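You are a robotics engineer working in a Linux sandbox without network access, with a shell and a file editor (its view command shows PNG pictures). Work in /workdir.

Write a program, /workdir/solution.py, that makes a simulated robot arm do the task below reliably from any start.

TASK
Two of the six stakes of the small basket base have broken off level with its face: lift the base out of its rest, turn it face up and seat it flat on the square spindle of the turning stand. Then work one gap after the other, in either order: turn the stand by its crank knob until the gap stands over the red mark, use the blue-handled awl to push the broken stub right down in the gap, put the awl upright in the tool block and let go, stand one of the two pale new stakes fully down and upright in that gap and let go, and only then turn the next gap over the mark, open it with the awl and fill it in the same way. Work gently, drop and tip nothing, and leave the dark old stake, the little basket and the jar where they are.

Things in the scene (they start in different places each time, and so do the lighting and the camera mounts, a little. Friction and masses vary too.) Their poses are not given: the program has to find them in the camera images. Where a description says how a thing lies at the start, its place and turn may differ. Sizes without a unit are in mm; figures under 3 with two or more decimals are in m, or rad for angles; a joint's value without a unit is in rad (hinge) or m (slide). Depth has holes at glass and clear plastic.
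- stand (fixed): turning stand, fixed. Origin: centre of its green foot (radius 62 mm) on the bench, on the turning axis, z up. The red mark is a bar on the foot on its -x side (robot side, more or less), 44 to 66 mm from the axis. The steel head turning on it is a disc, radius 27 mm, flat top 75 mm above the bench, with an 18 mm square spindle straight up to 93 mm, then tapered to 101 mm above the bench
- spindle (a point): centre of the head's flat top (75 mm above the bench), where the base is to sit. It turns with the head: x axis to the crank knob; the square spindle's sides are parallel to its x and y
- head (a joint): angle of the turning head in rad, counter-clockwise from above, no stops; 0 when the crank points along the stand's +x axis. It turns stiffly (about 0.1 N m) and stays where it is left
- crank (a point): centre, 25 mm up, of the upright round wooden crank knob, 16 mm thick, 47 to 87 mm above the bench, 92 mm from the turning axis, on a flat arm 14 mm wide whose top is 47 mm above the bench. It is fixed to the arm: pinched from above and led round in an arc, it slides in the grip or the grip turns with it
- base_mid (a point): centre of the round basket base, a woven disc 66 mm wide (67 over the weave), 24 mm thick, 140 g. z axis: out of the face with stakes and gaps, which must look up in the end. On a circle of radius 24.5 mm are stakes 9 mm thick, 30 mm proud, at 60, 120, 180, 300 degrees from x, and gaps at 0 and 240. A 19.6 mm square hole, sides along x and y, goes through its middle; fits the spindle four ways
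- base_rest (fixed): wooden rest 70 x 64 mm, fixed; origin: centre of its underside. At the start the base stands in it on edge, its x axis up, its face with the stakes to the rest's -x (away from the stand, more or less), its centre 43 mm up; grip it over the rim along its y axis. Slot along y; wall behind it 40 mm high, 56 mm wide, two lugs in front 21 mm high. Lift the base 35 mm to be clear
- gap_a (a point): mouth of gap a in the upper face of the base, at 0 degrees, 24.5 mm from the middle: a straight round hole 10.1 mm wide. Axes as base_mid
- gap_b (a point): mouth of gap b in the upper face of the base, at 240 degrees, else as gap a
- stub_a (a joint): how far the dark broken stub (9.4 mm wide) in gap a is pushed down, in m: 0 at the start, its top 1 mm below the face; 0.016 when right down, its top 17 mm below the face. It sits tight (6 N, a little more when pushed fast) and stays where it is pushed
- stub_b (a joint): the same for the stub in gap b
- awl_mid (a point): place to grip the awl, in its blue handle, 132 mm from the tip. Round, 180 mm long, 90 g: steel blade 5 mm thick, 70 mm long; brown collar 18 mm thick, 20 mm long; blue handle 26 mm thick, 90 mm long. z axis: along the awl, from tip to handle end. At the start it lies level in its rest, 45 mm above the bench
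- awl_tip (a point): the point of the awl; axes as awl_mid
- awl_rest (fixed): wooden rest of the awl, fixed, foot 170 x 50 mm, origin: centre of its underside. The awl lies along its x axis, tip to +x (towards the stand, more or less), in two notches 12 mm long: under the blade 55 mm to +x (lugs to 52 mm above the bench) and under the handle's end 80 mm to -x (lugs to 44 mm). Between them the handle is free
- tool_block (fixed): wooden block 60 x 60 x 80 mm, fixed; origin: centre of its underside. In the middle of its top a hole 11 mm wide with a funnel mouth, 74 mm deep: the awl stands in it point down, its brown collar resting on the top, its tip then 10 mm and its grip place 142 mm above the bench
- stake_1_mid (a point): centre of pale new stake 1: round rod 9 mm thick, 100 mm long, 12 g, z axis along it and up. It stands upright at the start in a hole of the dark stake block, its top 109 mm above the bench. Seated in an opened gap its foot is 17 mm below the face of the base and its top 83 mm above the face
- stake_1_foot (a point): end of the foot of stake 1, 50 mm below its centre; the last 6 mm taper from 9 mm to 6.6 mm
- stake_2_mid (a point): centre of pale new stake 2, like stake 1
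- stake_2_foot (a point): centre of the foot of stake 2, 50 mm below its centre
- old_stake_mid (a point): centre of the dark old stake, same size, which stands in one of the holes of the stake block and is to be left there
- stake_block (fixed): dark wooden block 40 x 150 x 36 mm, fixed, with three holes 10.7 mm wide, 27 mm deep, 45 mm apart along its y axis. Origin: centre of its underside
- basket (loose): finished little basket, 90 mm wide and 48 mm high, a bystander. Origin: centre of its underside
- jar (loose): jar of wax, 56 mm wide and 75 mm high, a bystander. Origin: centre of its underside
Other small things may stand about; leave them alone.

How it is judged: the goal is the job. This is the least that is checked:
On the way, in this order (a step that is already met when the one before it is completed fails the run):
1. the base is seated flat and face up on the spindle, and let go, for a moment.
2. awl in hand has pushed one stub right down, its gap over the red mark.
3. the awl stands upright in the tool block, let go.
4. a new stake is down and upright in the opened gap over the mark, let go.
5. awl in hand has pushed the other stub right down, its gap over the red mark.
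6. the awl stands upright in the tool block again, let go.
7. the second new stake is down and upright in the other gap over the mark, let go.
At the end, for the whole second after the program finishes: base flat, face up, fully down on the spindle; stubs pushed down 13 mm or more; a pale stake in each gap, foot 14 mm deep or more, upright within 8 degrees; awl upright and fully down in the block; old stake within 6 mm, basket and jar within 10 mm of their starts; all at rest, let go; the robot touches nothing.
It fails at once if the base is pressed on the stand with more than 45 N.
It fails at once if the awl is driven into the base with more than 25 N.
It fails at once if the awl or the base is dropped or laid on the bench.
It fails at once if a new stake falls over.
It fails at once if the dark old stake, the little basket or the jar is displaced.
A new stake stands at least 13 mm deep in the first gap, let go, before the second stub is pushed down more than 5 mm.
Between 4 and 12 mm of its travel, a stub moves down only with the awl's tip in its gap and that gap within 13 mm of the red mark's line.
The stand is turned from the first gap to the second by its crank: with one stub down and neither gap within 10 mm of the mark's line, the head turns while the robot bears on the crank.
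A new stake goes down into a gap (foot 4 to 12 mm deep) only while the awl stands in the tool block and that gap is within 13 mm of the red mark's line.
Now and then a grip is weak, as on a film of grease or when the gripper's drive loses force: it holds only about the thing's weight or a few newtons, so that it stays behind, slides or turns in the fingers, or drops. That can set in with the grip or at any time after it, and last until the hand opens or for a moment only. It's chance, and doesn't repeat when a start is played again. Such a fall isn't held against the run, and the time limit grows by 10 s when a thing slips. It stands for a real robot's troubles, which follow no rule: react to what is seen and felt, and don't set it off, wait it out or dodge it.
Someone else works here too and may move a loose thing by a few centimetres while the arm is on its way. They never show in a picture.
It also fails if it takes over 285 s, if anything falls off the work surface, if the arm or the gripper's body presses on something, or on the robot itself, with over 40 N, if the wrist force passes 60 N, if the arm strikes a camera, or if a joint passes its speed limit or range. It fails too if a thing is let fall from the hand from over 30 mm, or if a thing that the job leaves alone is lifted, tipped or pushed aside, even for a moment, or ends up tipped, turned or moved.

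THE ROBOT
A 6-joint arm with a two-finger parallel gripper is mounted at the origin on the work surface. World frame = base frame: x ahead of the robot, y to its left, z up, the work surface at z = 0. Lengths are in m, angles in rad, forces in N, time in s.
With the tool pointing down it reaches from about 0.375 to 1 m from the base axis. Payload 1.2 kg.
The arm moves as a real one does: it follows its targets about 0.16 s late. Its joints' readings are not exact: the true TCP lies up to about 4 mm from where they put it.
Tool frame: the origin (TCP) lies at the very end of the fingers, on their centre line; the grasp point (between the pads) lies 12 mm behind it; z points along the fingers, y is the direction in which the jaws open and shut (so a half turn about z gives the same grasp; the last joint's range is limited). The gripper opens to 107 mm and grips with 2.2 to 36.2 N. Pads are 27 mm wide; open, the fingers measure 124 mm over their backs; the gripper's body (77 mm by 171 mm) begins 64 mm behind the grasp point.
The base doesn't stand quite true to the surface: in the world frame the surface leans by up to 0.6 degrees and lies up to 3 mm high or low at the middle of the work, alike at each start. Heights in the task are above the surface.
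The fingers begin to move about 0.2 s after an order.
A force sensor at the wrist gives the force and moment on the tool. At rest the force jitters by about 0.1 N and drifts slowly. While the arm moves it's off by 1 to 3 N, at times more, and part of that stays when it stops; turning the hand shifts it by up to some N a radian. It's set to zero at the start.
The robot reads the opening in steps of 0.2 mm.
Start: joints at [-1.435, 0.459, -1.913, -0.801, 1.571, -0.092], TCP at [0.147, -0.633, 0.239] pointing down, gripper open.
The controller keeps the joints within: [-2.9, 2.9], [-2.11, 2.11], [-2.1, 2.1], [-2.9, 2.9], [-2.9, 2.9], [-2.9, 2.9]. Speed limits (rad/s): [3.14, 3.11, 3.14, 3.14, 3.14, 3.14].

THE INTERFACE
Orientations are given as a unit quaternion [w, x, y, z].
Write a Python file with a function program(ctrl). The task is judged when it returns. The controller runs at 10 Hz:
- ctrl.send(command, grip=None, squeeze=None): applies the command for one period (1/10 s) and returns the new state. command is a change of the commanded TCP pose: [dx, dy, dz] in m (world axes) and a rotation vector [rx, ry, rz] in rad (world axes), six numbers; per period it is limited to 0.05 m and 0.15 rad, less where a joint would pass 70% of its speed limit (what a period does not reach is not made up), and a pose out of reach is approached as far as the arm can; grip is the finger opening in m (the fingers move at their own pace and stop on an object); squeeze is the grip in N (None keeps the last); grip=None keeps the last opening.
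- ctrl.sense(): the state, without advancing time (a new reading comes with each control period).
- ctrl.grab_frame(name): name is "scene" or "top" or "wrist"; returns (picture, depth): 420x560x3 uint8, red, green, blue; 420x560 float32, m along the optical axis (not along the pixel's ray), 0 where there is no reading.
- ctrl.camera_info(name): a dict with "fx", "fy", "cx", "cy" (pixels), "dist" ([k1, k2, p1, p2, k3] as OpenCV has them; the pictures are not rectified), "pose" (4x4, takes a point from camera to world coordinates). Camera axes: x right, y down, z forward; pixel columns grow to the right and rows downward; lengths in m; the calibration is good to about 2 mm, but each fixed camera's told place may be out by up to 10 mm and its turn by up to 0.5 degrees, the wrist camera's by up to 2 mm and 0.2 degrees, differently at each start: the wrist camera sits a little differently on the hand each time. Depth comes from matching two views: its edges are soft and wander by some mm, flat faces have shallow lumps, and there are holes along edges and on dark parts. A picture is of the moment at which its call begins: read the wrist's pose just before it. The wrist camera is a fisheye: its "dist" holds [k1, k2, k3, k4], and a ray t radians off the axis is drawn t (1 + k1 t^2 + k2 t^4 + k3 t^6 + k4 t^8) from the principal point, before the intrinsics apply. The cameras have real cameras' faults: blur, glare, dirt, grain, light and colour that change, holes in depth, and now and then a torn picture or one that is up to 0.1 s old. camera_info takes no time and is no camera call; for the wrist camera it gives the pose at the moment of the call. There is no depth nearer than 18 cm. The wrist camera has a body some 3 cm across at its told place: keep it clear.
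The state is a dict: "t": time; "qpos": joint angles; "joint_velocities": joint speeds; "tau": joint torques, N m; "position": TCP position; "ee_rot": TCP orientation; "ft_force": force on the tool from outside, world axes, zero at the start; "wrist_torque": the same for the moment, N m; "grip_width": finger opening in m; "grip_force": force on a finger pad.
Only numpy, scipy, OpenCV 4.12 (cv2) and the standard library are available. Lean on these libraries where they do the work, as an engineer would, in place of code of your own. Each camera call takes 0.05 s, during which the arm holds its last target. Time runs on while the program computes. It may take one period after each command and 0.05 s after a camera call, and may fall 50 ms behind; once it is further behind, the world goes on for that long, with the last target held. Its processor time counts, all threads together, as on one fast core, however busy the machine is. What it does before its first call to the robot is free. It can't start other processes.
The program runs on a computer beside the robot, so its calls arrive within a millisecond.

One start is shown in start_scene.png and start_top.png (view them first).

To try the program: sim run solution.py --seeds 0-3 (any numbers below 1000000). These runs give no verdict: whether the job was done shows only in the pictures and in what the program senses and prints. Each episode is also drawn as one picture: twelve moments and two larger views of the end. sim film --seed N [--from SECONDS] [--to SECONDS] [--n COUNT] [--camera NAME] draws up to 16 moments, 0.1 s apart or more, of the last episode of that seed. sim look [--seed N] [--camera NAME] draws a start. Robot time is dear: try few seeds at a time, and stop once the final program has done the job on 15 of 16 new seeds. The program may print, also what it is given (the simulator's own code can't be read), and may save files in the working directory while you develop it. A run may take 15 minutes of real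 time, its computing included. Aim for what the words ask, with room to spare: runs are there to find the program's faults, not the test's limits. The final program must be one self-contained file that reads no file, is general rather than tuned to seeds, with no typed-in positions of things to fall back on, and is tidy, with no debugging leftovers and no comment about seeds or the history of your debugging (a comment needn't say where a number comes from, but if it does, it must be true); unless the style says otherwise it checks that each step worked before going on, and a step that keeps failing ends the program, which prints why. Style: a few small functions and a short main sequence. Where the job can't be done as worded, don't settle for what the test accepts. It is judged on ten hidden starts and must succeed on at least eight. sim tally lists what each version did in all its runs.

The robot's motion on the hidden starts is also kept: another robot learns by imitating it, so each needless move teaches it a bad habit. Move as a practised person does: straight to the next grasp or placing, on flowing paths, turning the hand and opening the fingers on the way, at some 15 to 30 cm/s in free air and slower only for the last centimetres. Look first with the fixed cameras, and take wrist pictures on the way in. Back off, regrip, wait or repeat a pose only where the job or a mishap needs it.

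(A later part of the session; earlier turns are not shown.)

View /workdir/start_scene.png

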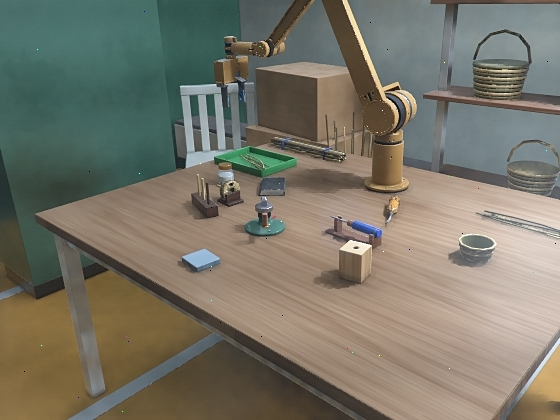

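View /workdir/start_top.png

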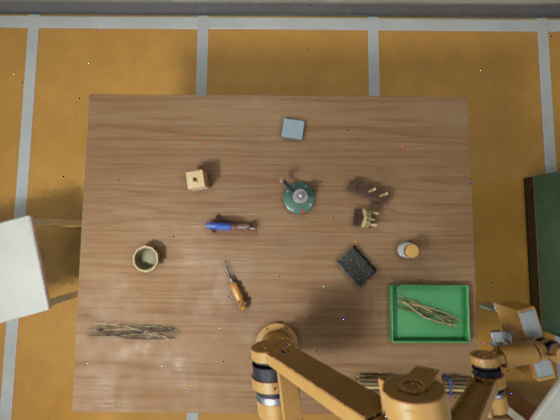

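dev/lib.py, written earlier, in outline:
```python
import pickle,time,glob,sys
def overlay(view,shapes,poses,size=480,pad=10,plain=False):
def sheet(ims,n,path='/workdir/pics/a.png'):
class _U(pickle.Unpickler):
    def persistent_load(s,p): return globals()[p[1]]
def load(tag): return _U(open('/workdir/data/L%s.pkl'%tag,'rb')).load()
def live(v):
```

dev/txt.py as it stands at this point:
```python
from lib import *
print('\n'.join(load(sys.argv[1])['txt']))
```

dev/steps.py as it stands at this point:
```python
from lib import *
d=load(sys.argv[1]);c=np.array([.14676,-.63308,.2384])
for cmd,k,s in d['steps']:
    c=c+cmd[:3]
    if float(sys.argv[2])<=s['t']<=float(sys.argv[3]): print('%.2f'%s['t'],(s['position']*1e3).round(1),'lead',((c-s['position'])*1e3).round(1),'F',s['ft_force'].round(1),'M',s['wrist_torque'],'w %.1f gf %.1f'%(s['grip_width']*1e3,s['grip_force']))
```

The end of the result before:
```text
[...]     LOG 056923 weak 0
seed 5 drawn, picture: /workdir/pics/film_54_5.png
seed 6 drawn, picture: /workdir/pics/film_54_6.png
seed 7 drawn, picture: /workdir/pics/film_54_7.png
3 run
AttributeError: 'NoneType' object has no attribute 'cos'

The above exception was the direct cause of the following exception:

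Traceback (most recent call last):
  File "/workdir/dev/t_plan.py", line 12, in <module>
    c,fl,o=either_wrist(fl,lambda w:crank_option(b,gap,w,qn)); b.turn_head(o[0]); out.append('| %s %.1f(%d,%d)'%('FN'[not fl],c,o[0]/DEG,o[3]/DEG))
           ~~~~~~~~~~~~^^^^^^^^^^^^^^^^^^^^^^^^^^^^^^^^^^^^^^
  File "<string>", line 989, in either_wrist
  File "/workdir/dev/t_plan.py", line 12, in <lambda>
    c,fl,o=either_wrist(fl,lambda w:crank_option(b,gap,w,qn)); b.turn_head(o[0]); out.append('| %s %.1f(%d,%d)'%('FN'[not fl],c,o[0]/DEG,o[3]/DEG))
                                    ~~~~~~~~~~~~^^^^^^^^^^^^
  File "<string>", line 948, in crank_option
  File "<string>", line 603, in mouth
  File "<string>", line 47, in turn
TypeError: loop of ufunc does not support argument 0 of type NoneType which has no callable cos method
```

```bash
cd /workdir; export OMP_NUM_THREADS=1; cat > dev/p3.py <<'E'
import numpy as np, pickle
from scipy.spatial.transform import Rotation as Rot
def fk(q):
    e=-q[2]; b=q[1]+e+q[3]-np.pi/2
    R1=Rot.from_euler('z',q[0]); R=R1*Rot.from_euler('YXZ',[b,q[4]-np.pi/2,-q[5]])*Rot.from_euler('x',np.pi)
    r=.5184*np.sin(q[1])+.3792*np.sin(q[1]+e)+.1538*np.cos(b); z=.2636+.5184*np.cos(q[1])+.3792*np.cos(q[1]+e)-.1538*np.sin(b)
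    return R1.apply([r,.06,z])+R.apply([0,0,.2178]),R
def program(c):
    s=c.sense(); q=s['qpos']; p,R=fk(q); out=[]
    def run(qb,n,w=0):
        nonlocal p,R,q
        for k in np.r_[(1-np.cos(np.linspace(0,np.pi,n+1)[1:]))/2,np.ones(w)]:
            p2,R2=fk(q+(qb-q)*k); s=c.send(np.r_[p2-p,(R2*R.inv()).as_rotvec()]); p,R=p2,R2
        q=qb
    q0=np.array([-.3,.5,-1.95,-.65,1.57,0]); run(q0,22)
    for j in range(6):
        for sg in (1,-1):
            run(q0+sg*.025*np.eye(6)[j],3,1); run(q0,3,4); out.append((j,sg,c.sense(),c.camera_info('wrist'))+tuple(c.grab_frame('wrist')))
    pickle.dump(out,open('/workdir/data/bl_%d.pkl'%(abs(c.camera_info('top')['pose'][0,3])*1e6),'wb'))
E
sim run dev/p3.py --seeds 5-6 | grep -v drawn; cat > dev/bl.py <<'E'
from lib import *
from p3 import fk
from scipy.optimize import least_squares
def T(q): p,R=fk(q); M=shift(*p); M[:3,:3]=R.as_matrix(); return M
for f in glob.glob('data/bl_*'):
    o=pickle.load(open(f,'rb')); mount=inverse(T(o[0][2]['qpos']))@o[0][3]['pose']
    for a,b in zip(o[:-1],o[1:]):
        g=[cv2.cvtColor(x[4],cv2.COLOR_RGB2GRAY).astype(np.float32) for x in (a,b)]; g=[(x/(cv2.blur(x,(41,41))+5)*100).clip(0,255).astype(np.uint8) for x in g]
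        pts=cv2.goodFeaturesToTrack(g[0],300,.02,5,mask=cv2.erode(((a[5]>0.2)&(a[5]<1)).astype(np.uint8),np.ones((3,3))))
        n,st,_=cv2.calcOpticalFlowPyrLK(g[0],g[1],pts,None,winSize=(15,15)); u,v=pts[:,0].astype(int).T
        P=apply(a[3]['pose'],rays(a[3],pts[:,0])*a[5][v,u,None]); j=b[0]
        r=lambda x:(project(dict(b[3],pose=T(b[2]['qpos']+x[0]*1e-3*np.eye(6)[j])@mount),P)-n[:,0]).ravel()
        s=least_squares(r,[0.],loss='cauchy',f_scale=.1)
        if b[1]==-1: print(j,'%.2f mrad'%s.x[0],'res %.2f'%np.median(abs(s.fun)),((b[2]['qpos']-a[2]['qpos'])*1e3))
    print()
E
python3 dev/bl.py;  python3 dev/txt.py 056923 | cut -c1-120 | sed -n '2,12p;26,50p'; python3 dev/txt.py 682869 | cut -c1-120 | sed -n '17,45p'
```

```text
seed 5: ran (17.3 s)
  peaks (forces smoothed over 0.04 s; joint_speed as a share of its limit): {'wrist_N': 0.65, 'joint_speed': 0.25}
seed 6: ran (17.3 s)
  peaks (forces smoothed over 0.04 s; joint_speed as a share of its limit): {'wrist_N': 0.65, 'joint_speed': 0.25}
2 run
0 -0.01 mrad res 0.02 [-0.1   0.01 -0.02  0.07  0.   -0.  ]
1 0.02 mrad res 0.04 [ 0.06  0.86  0.02 -0.02  0.09  0.02]
2 -0.06 mrad res 0.05 [-0.01 -0.02 -0.54 -0.09 -0.1  -0.05]
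3 -0.20 mrad res 0.04 [ 0.02 -0.03  0.05 -0.44  0.01 -0.01]
4 0.01 mrad res 0.03 [ 0.01  0.01 -0.01 -0.   -0.32  0.02]
5 0.04 mrad res 0.02 [-0.1  -0.01 -0.   -0.03  0.01 -0.33]

0 0.02 mrad res 0.06 [-0.13 -0.   -0.02  0.08  0.01 -0.  ]
1 -0.01 mrad res 0.09 [ 0.05  0.85 -0.   -0.01  0.09  0.01]
2 -0.07 mrad res 0.09 [-0.01 -0.   -0.55 -0.01 -0.14 -0.04]
3 -0.04 mrad res 0.08 [-0.01  0.01  0.09 -0.45 -0.01  0.01]
4 -0.22 mrad res 0.08 [-0.01 -0.01 -0.01  0.   -0.33  0.  ]
5 -0.08 mrad res 0.06 [ 0.   -0.01 -0.09 -0.03  0.05 -0.32]

9.6   see_held [ 0.1   0.42 -0.43 -2.   -0.09  0.38] [0.84 0.  ]
9.6   see_held [ 0.52  0.44 -0.36 -1.49 -0.04  0.62] [0.82 0.  ]
9.6   see_stand [-1.63 -5.34 -0.43  4.69  0.    0.    0.  ] [0.57 0.  ]
11.6 press base:7.8/4.0(8,13N)
12.6   see_held [ 0.06 -0.    0.   -0.27 -0.12  0.42] [0.83 0.  ]
12.6   see_held [ 0.75  0.05  0.16  0.88 -0.02  0.68] [0.84 0.1 ]
12.6   see_stand [ 0.08  0.1  -0.24 -0.31  0.    0.    0.  ] [0.56 0.  ]
15.6 press base:25.6/25.5(8,21N)
18.5   see_stand [  3.65   0.15  -0.1  -46.28   0.04   0.13  36.09] [0.48 0.   0.76]
24.2   see_awl_in_rest [  4.68  -7.3    0.01 -21.37] [0.69 0.52]
28.2   see_held [ 0.05  0.42  0.   -1.39  0.14 -0.22] [0.84 0.55]
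57.4   see_awl_in_block [ 3.17 -1.7   0.01 11.69  0.36  0.43  0.88  1.3 ] [0.72 0.8  0.44]
61.4   see_held [ 0.02  0.32  0.07  0.24 -0.08  0.03] [0.72 0.37]
61.4   see_held [-0.39 -0.09  3.39 30.04  0.29 -0.27] [0.71 0.59]
61.4   see_stand [  1.9   -2.53  -0.03 -12.82   0.11   0.06  27.63] [0.55 0.   0.77]
63.7 press awl:1.9/-2.9(1,14N)
65.0   see_held [-0.18  0.08 -0.22  2.45  1.23 -0.38] [0.81 0.48]
65.0   see_held [-0.61  0.04 -1.16 -7.06  0.43 -0.54] [0.81 0.6 ]
65.0   see_stand [ -0.68  -0.98  -0.1    6.82  -0.15   0.04 -26.25] [0.61 0.   0.78]
67.6 press awl:10.1/7.5(2,13N)
69.0   see_held [ 0.01  0.2   0.02 -0.69  0.27 -0.06] [0.65 0.23]
69.0   see_held [ 0.68  0.28  4.52 -2.38  0.33 -0.41] [0.68 0.71]
69.0   see_stand [ 0.11 -0.43 -0.06 -3.46 -0.05  0.02 19.23] [0.57 0.   0.4 ]
71.6 press awl:13.7/12.4(1,15N)
74.0   see_held [ 0.01  0.1   0.02 -0.6   1.   -0.31] [0.72 0.8 ]
74.0   see_block [-0.03 -0.01 -0.01 -1.62] [0.52 0.  ]
75.3 press awl:-8.1/-10.5(1,14N)
76.2   see_held [-0.04  0.12 -0.04  0.51  0.91 -0.25] [0.6  0.29]
76.2   see_held [-0.39  0.69  5.34 86.17 -1.34  1.55] [0.74 0.76]
76.2   see_block [  1.15   0.99  -0.03 -71.68] [0.52 0.  ]
77.5 press awl:-6.1/-6.6(1,14N)
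78.4   see_held [ 0.01  0.11  0.02 -1.91  1.53 -0.42] [0.68 0.33]
78.4   see_held [ 0.55  0.18  4.94 -7.6   0.8  -0.97] [0.72 0.77]
78.4   see_block [-1.15 -2.4  -0.02 36.91] [0.55 0.  ]
79.8 press awl:-4.7/-6.2(1,15N)
80.9   see_held [-0.05  0.14 -0.05  1.1   0.61 -0.17] [0.64 0.38]
43.1   see_held [-0.03  1.39  0.06  2.39 -0.22  0.04] [0.82 0.96]
43.1   see_stand [ 2.66 -0.33  0.05 22.86 -0.05  0.06 20.62] [0.56 0.   0.72]
44.7   see_held [0.04 0.06 0.1  0.2  0.15 0.02] [0.82 0.64]
44.7   see_stand [  0.05  -0.08   0.12  -0.05  -0.12   0.05 -20.34] [0.51 0.   0.73]
44.7 second look: gap moved [-2.49 -0.63  0.35] foot moved [-0.04  0.05 -0.1 ] tracking [-0.11  0.2  -0.3 ]
45.4 press stake:0.4/0.2(1,6N)
46.7   see_held [-0.01  0.02  0.03  0.63  0.76 -0.08] [0.83 0.92]
46.7   see_stand [-0.3   0.11  0.06  2.01 -0.06  0.06 -0.35] [0.59 0.   0.72]
48.5   see_held [-0.03  0.27  0.    2.88 -0.34  0.06] [0.82 0.25]
48.5   see_held [ -1.19   0.41   5.89 124.55  -0.65   0.42] [0.8  0.82]
48.5   see_stand [ 0.42 -0.19  0.14 -0.61 -0.16  0.07 -3.21] [0.5  0.   0.72]
48.5 second look: gap moved [ 0.99  0.36 -0.64] foot moved [-2.35  0.47 -5.65] tracking [-0.12  0.23 -0.29]
49.8 press stake:10.4/10.2(1,13N)
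51.2   see_held [-0.04 -0.1  -0.03  1.59 -0.23  0.03] [0.79 0.35]
51.2   see_held [   3.78   -1.     11.75 -121.19    1.03   -0.29] [0.87 0.81]
51.2   see_stand [-0.04  0.28  0.1  -1.04 -0.11  0.09  1.55] [0.56 0.   0.72]
53.5   see_held [-0.05 -0.62 -0.09  0.41  1.01 -0.21] [0.72 0.63]
53.5   see_stand [-1.1  -0.29  0.03  0.87  0.09 -0.01 -5.79] [0.51 0.   0.68]
53.5 second look: gap moved [-1.89  0.74  0.35] foot moved [ 0.1  -0.7   0.07] tracking [ 2.14  0.47 -4.36]
54.0 press stake:-6.6/-8.1(1,6N)
55.3   see_held [-0.03  0.   -0.03  1.1   0.53 -0.12] [0.54 0.22]
55.3   see_held [  1.11   0.8    5.27 -84.75   0.46  -0.52] [0.86 0.7 ]
55.3   see_stand [ 1.25 -0.27  0.09  1.72 -0.    0.05 -6.46] [0.55 0.   0.74]
57.6   see_held [ 0.11 -0.09  0.07 -6.74  0.76 -0.1 ] [0.83 0.68]
57.6   see_stand [ 0.    0.08  0.1   1.61 -0.12  0.03 -2.44] [0.51 0.   0.72]
57.6 second look: gap moved [-1.39 -0.26 -0.05] foot moved [-0.66 -0.15 -0.01] tracking [ 1.01  0.24 -2.05]
58.2 press stake:-5.1/-6.2(1,7N)
59.5   see_held [ 0.   -0.11  0.02  1.36  0.85 -0.11] [0.7  0.32]
59.5   see_held [  0.86   0.3    5.6  -27.96   0.53  -0.32] [0.79 0.93]
```

```bash
cd /workdir; export OMP_NUM_THREADS=1; python3 - <<'E'
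import sys;sys.path.insert(0,'dev')
from lib import *
for tag in ('682869','224507'):
  d=load(tag)
  for v,sh,p,x,s,t in d['fits']:
    if len(x)==7 and 35<t<60:
        P=cloud(v.info,v.depth.astype(np.float32),8)[0]; P=P[abs(P[:,2])<.02]
        print('%.1f'%t,v.plane*1e3,len(P),place(p[0])*1e3,place(p[2]@shift(z=.099))*1e3,'%.1f'%np.degrees(heading(p[2])),place(v.info['pose'])*1e3)
ims=[]
d=load('056923')
for t in (61.4,69.0,74.0,78.4):
    for f in [f for f in d['fits'] if abs(f[5]-t)<.1 and len(f[3])==6]: ims.append(overlay(f[0],f[1],f[2],480,pad=14))
d=load('682869')
for t in (48.5,51.2):
    for f in [f for f in d['fits'] if abs(f[5]-t)<.1 and len(f[3])==6]: ims.append(overlay(f[0],f[1],f[2],480,pad=14))
sheet(ims,4)
E
python3 dev/steps.py 056923 58.2 59.4|cut -c1-120; python3 dev/steps.py 056923 62.6 64.2|cut -c1-120
```

View /workdir/pics/a.png

```text
43.1 [-7.07  8.87 -3.36] 1411 [691.    -7.64  -8.25] [691.65  -8.46  90.75] 173.0 [786.4   14.48 348.31]
44.7 [-7.48  9.1  -3.16] 1496 [691.05  -7.72  -8.28] [691.68  -8.57  90.72] 173.1 [774.08  11.71 312.7 ]
46.7 [-7.3   8.94 -3.66] 1408 [690.75  -7.61  -8.71] [691.42  -8.44  90.28] 173.2 [791.07  15.81 346.18]
48.5 [-7.5   8.89 -3.11] 1506 [691.17  -7.8   -8.22] [691.75  -8.61  90.77] 173.1 [771.12  12.74 311.63]
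51.2 [-7.18  9.3  -3.29] 1376 [691.13  -7.51  -8.23] [691.72  -8.34  90.77] 173.1 [784.27  16.2  350.3 ]
53.5 [-7.36  8.08 -3.06] 1531 [690.03  -7.8   -8.17] [690.85  -8.61  90.82] 172.8 [785.81  12.77 304.17]
55.3 [-7.45  7.92 -3.17] 1448 [691.28  -8.07  -8.28] [692.02  -8.8   90.71] 172.6 [802.19  15.39 340.12]
57.6 [-7.44  9.18 -2.94] 1504 [691.28  -7.99  -8.06] [691.9   -8.87  90.93] 172.6 [772.71  12.66 311.96]
59.5 [-7.47  9.03 -3.48] 1389 [691.28  -7.87  -8.64] [692.02  -8.75  90.36] 172.5 [791.04  16.03 349.78]
39.1 [-9.57  9.55  2.59] 1247 [681.39 -94.26  -4.91] [682.21 -95.18  94.08] -62.5 [ 807.4  -155.06  319.99]
40.9 [-9.9   9.89  2.75] 1291 [680.91 -94.41  -5.04] [681.9  -95.26  93.95] -61.9 [ 786.45 -147.06  284.31]
42.9 [-9.53  9.67  2.61] 1250 [681.31 -94.16  -4.88] [682.19 -95.09  94.11] -62.1 [ 812.1  -156.27  317.86]
44.8 [-9.76  9.75  2.69] 1294 [680.99 -94.27  -4.97] [681.91 -95.19  94.02] -61.8 [ 785.51 -144.31  284.17]
46.9 [-9.48  9.66  2.6 ] 1248 [681.29 -94.3   -4.84] [682.17 -95.19  94.15] -62.4 [ 812.39 -156.09  317.6 ]
48.6 [-9.96  9.9   2.79] 1290 [680.97 -94.41  -5.04] [681.92 -95.27  93.95] -61.9 [ 787.18 -145.44  283.8 ]
50.7 [-8.91  9.48  2.15] 1251 [681.78 -94.44  -4.9 ] [682.62 -95.34  94.09] -62.1 [ 812.66 -156.1   317.5 ]
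52.5 [-9.66  9.57  2.58] 1287 [680.89 -94.16  -5.03] [681.83 -95.14  93.96] -61.8 [ 784.69 -143.65  283.88]
56.6 [-8.92  9.6   2.15] 1448 [682.01 -94.74  -4.91] [682.93 -95.65  94.08] -60.2 [883.26 -36.21 234.48]
58.22 [576.4 330.5 150.7] lead [  3.7  -1.8 -15.3] F [-1.  -0.5 -0.4] M [ 0.07  0.17 -0.  ] w 44.0 gf 0.0
58.32 [578.8 329.1 140.1] lead [  2.7  -1.2 -10.9] F [-1.  -0.3 -0.6] M [0.08 0.17 0.  ] w 44.0 gf 0.0
58.42 [580.6 328.  132.5] lead [ 1.6 -0.5 -6.5] F [-0.6 -0.8 -0.1] M [0.06 0.18 0.01] w 44.0 gf 0.0
58.52 [581.7 327.5 128.2] lead [ 0.6  0.  -2.1] F [-0.2 -0.6  0.2] M [0.08 0.17 0.  ] w 44.0 gf 0.0
58.62 [582.1 327.4 126.7] lead [ 0.1  0.2 -0.7] F [-0.4 -0.7 -0.1] M [0.07 0.18 0.01] w 44.0 gf 0.0
58.72 [582.2 327.4 126.6] lead [ 0.   0.1 -0.6] F [-0.4 -0.9  0.1] M [0.07 0.18 0.01] w 30.9 gf 0.0
58.82 [582.3 327.4 126.6] lead [-0.   0.1 -0.6] F [-0.8 -0.8  0.6] M [ 0.02  0.15 -0.  ] w 25.4 gf 26.0
58.92 [582.2 327.4 126.6] lead [-0.   0.1 -0.5] F [-0.8 -0.7  0.7] M [ 0.03  0.15 -0.01] w 25.4 gf 26.0
59.02 [582.3 327.4 126.6] lead [-0.   0.1  2.7] F [-0.9 -0.8  1. ] M [0.05 0.15 0.  ] w 25.4 gf 26.0
59.12 [581.9 327.3 127.1] lead [0.3 0.2 8.6] F [-0.6 -0.3 -1.5] M [ 0.09  0.23 -0.  ] w 25.4 gf 26.0
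59.22 [581.7 327.1 131.5] lead [ 0.5  0.2 13.8] F [-0.9 -0.9 -1.4] M [0.1  0.21 0.01] w 25.4 gf 26.0
59.32 [582.  327.2 140.4] lead [ 0.3  0.1 17.8] F [-1.8 -1.5 -1.5] M [ 0.11  0.21 -0.  ] w 25.4 gf 26.0
62.67 [529.7 -24.3 230.9] lead [-0.2  0.1 -9.2] F [-0.1 -0.5 -0.2] M [ 0.19  0.15 -0.  ] w 25.4 gf 26.0
62.77 [529.8 -24.4 225.6] lead [-0.3  0.1 -9. ] F [-1.3  0.6 -0.7] M [0.2  0.14 0.01] w 25.4 gf 26.0
62.88 [529.5 -24.4 219.6] lead [-0.1  0.1 -6. ] F [-0.4 -0.6 -1. ] M [0.21 0.15 0.01] w 25.4 gf 26.0
62.98 [529.5 -24.4 215.4] lead [ 0.   0.2 -3.6] F [-0.8 -0.3 -1. ] M [0.21 0.15 0.02] w 25.4 gf 26.0
63.08 [529.5 -24.4 213. ] lead [ 0.   0.2 -2.4] F [-0.6 -0.3  1.1] M [0.15 0.03 0.01] w 25.4 gf 26.0
63.17 [529.5 -24.5 212.3] lead [-0.   0.3 -3.3] F [-0.8 -0.2  6.4] M [-0.03 -0.02  0.02] w 25.4 gf 26.0
63.27 [529.5 -24.6 211.7] lead [-0.1  0.5 -3.9] F [-1.   0.1 10.8] M [-0.17 -0.15  0.01] w 25.4 gf 26.0
63.38 [529.9 -24.5 210.5] lead [-0.5  0.3 -2.6] F [-0.2  0.1  1.1] M [0.22 0.02 0.02] w 25.4 gf 26.0
63.48 [530.  -24.4 208.9] lead [-0.6  0.2 -2.6] F [0.8 0.4 6.9] M [ 0.19 -0.59  0.11] w 25.4 gf 26.0
63.58 [530.1 -24.4 208.4] lead [-0.6  0.3 -3.2] F [ 0.8  0.7 10.8] M [ 0.03 -0.69  0.11] w 25.4 gf 26.0
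63.67 [530.1 -24.6 208.2] lead [-0.6  0.4 -3. ] F [ 0.7  0.9 14.2] M [-0.08 -0.73  0.1 ] w 25.4 gf 26.0
63.77 [530.2 -24.6 208.1] lead [-0.7  0.4  0.2] F [ 0.7  0.8 13.8] M [-0.07 -0.7   0.09] w 25.4 gf 26.0
63.88 [530.1 -24.4 208.2] lead [-0.6  0.2  6.2] F [0.8 0.4 3.4] M [ 0.26 -0.46  0.1 ] w 25.4 gf 26.0
63.98 [529.6 -24.2 210.2] lead [-0.  -0.1 13.4] F [ 1.3  0.6 -4.2] M [ 0.51 -0.43  0.12] w 25.4 gf 26.0
64.08 [528.8 -24.3 218.3] lead [ 0.8  0.  17.6] F [ 0.4 -0.9 -1.8] M [ 0.22  0.16 -0.  ] w 25.4 gf 26.0
64.17 [529.2 -24.3 230. ] lead [ 0.1  0.4 21.5] F [ 0.5 -0.6 -1.9] M [0.21 0.15 0.01] w 25.4 gf 26.0
```

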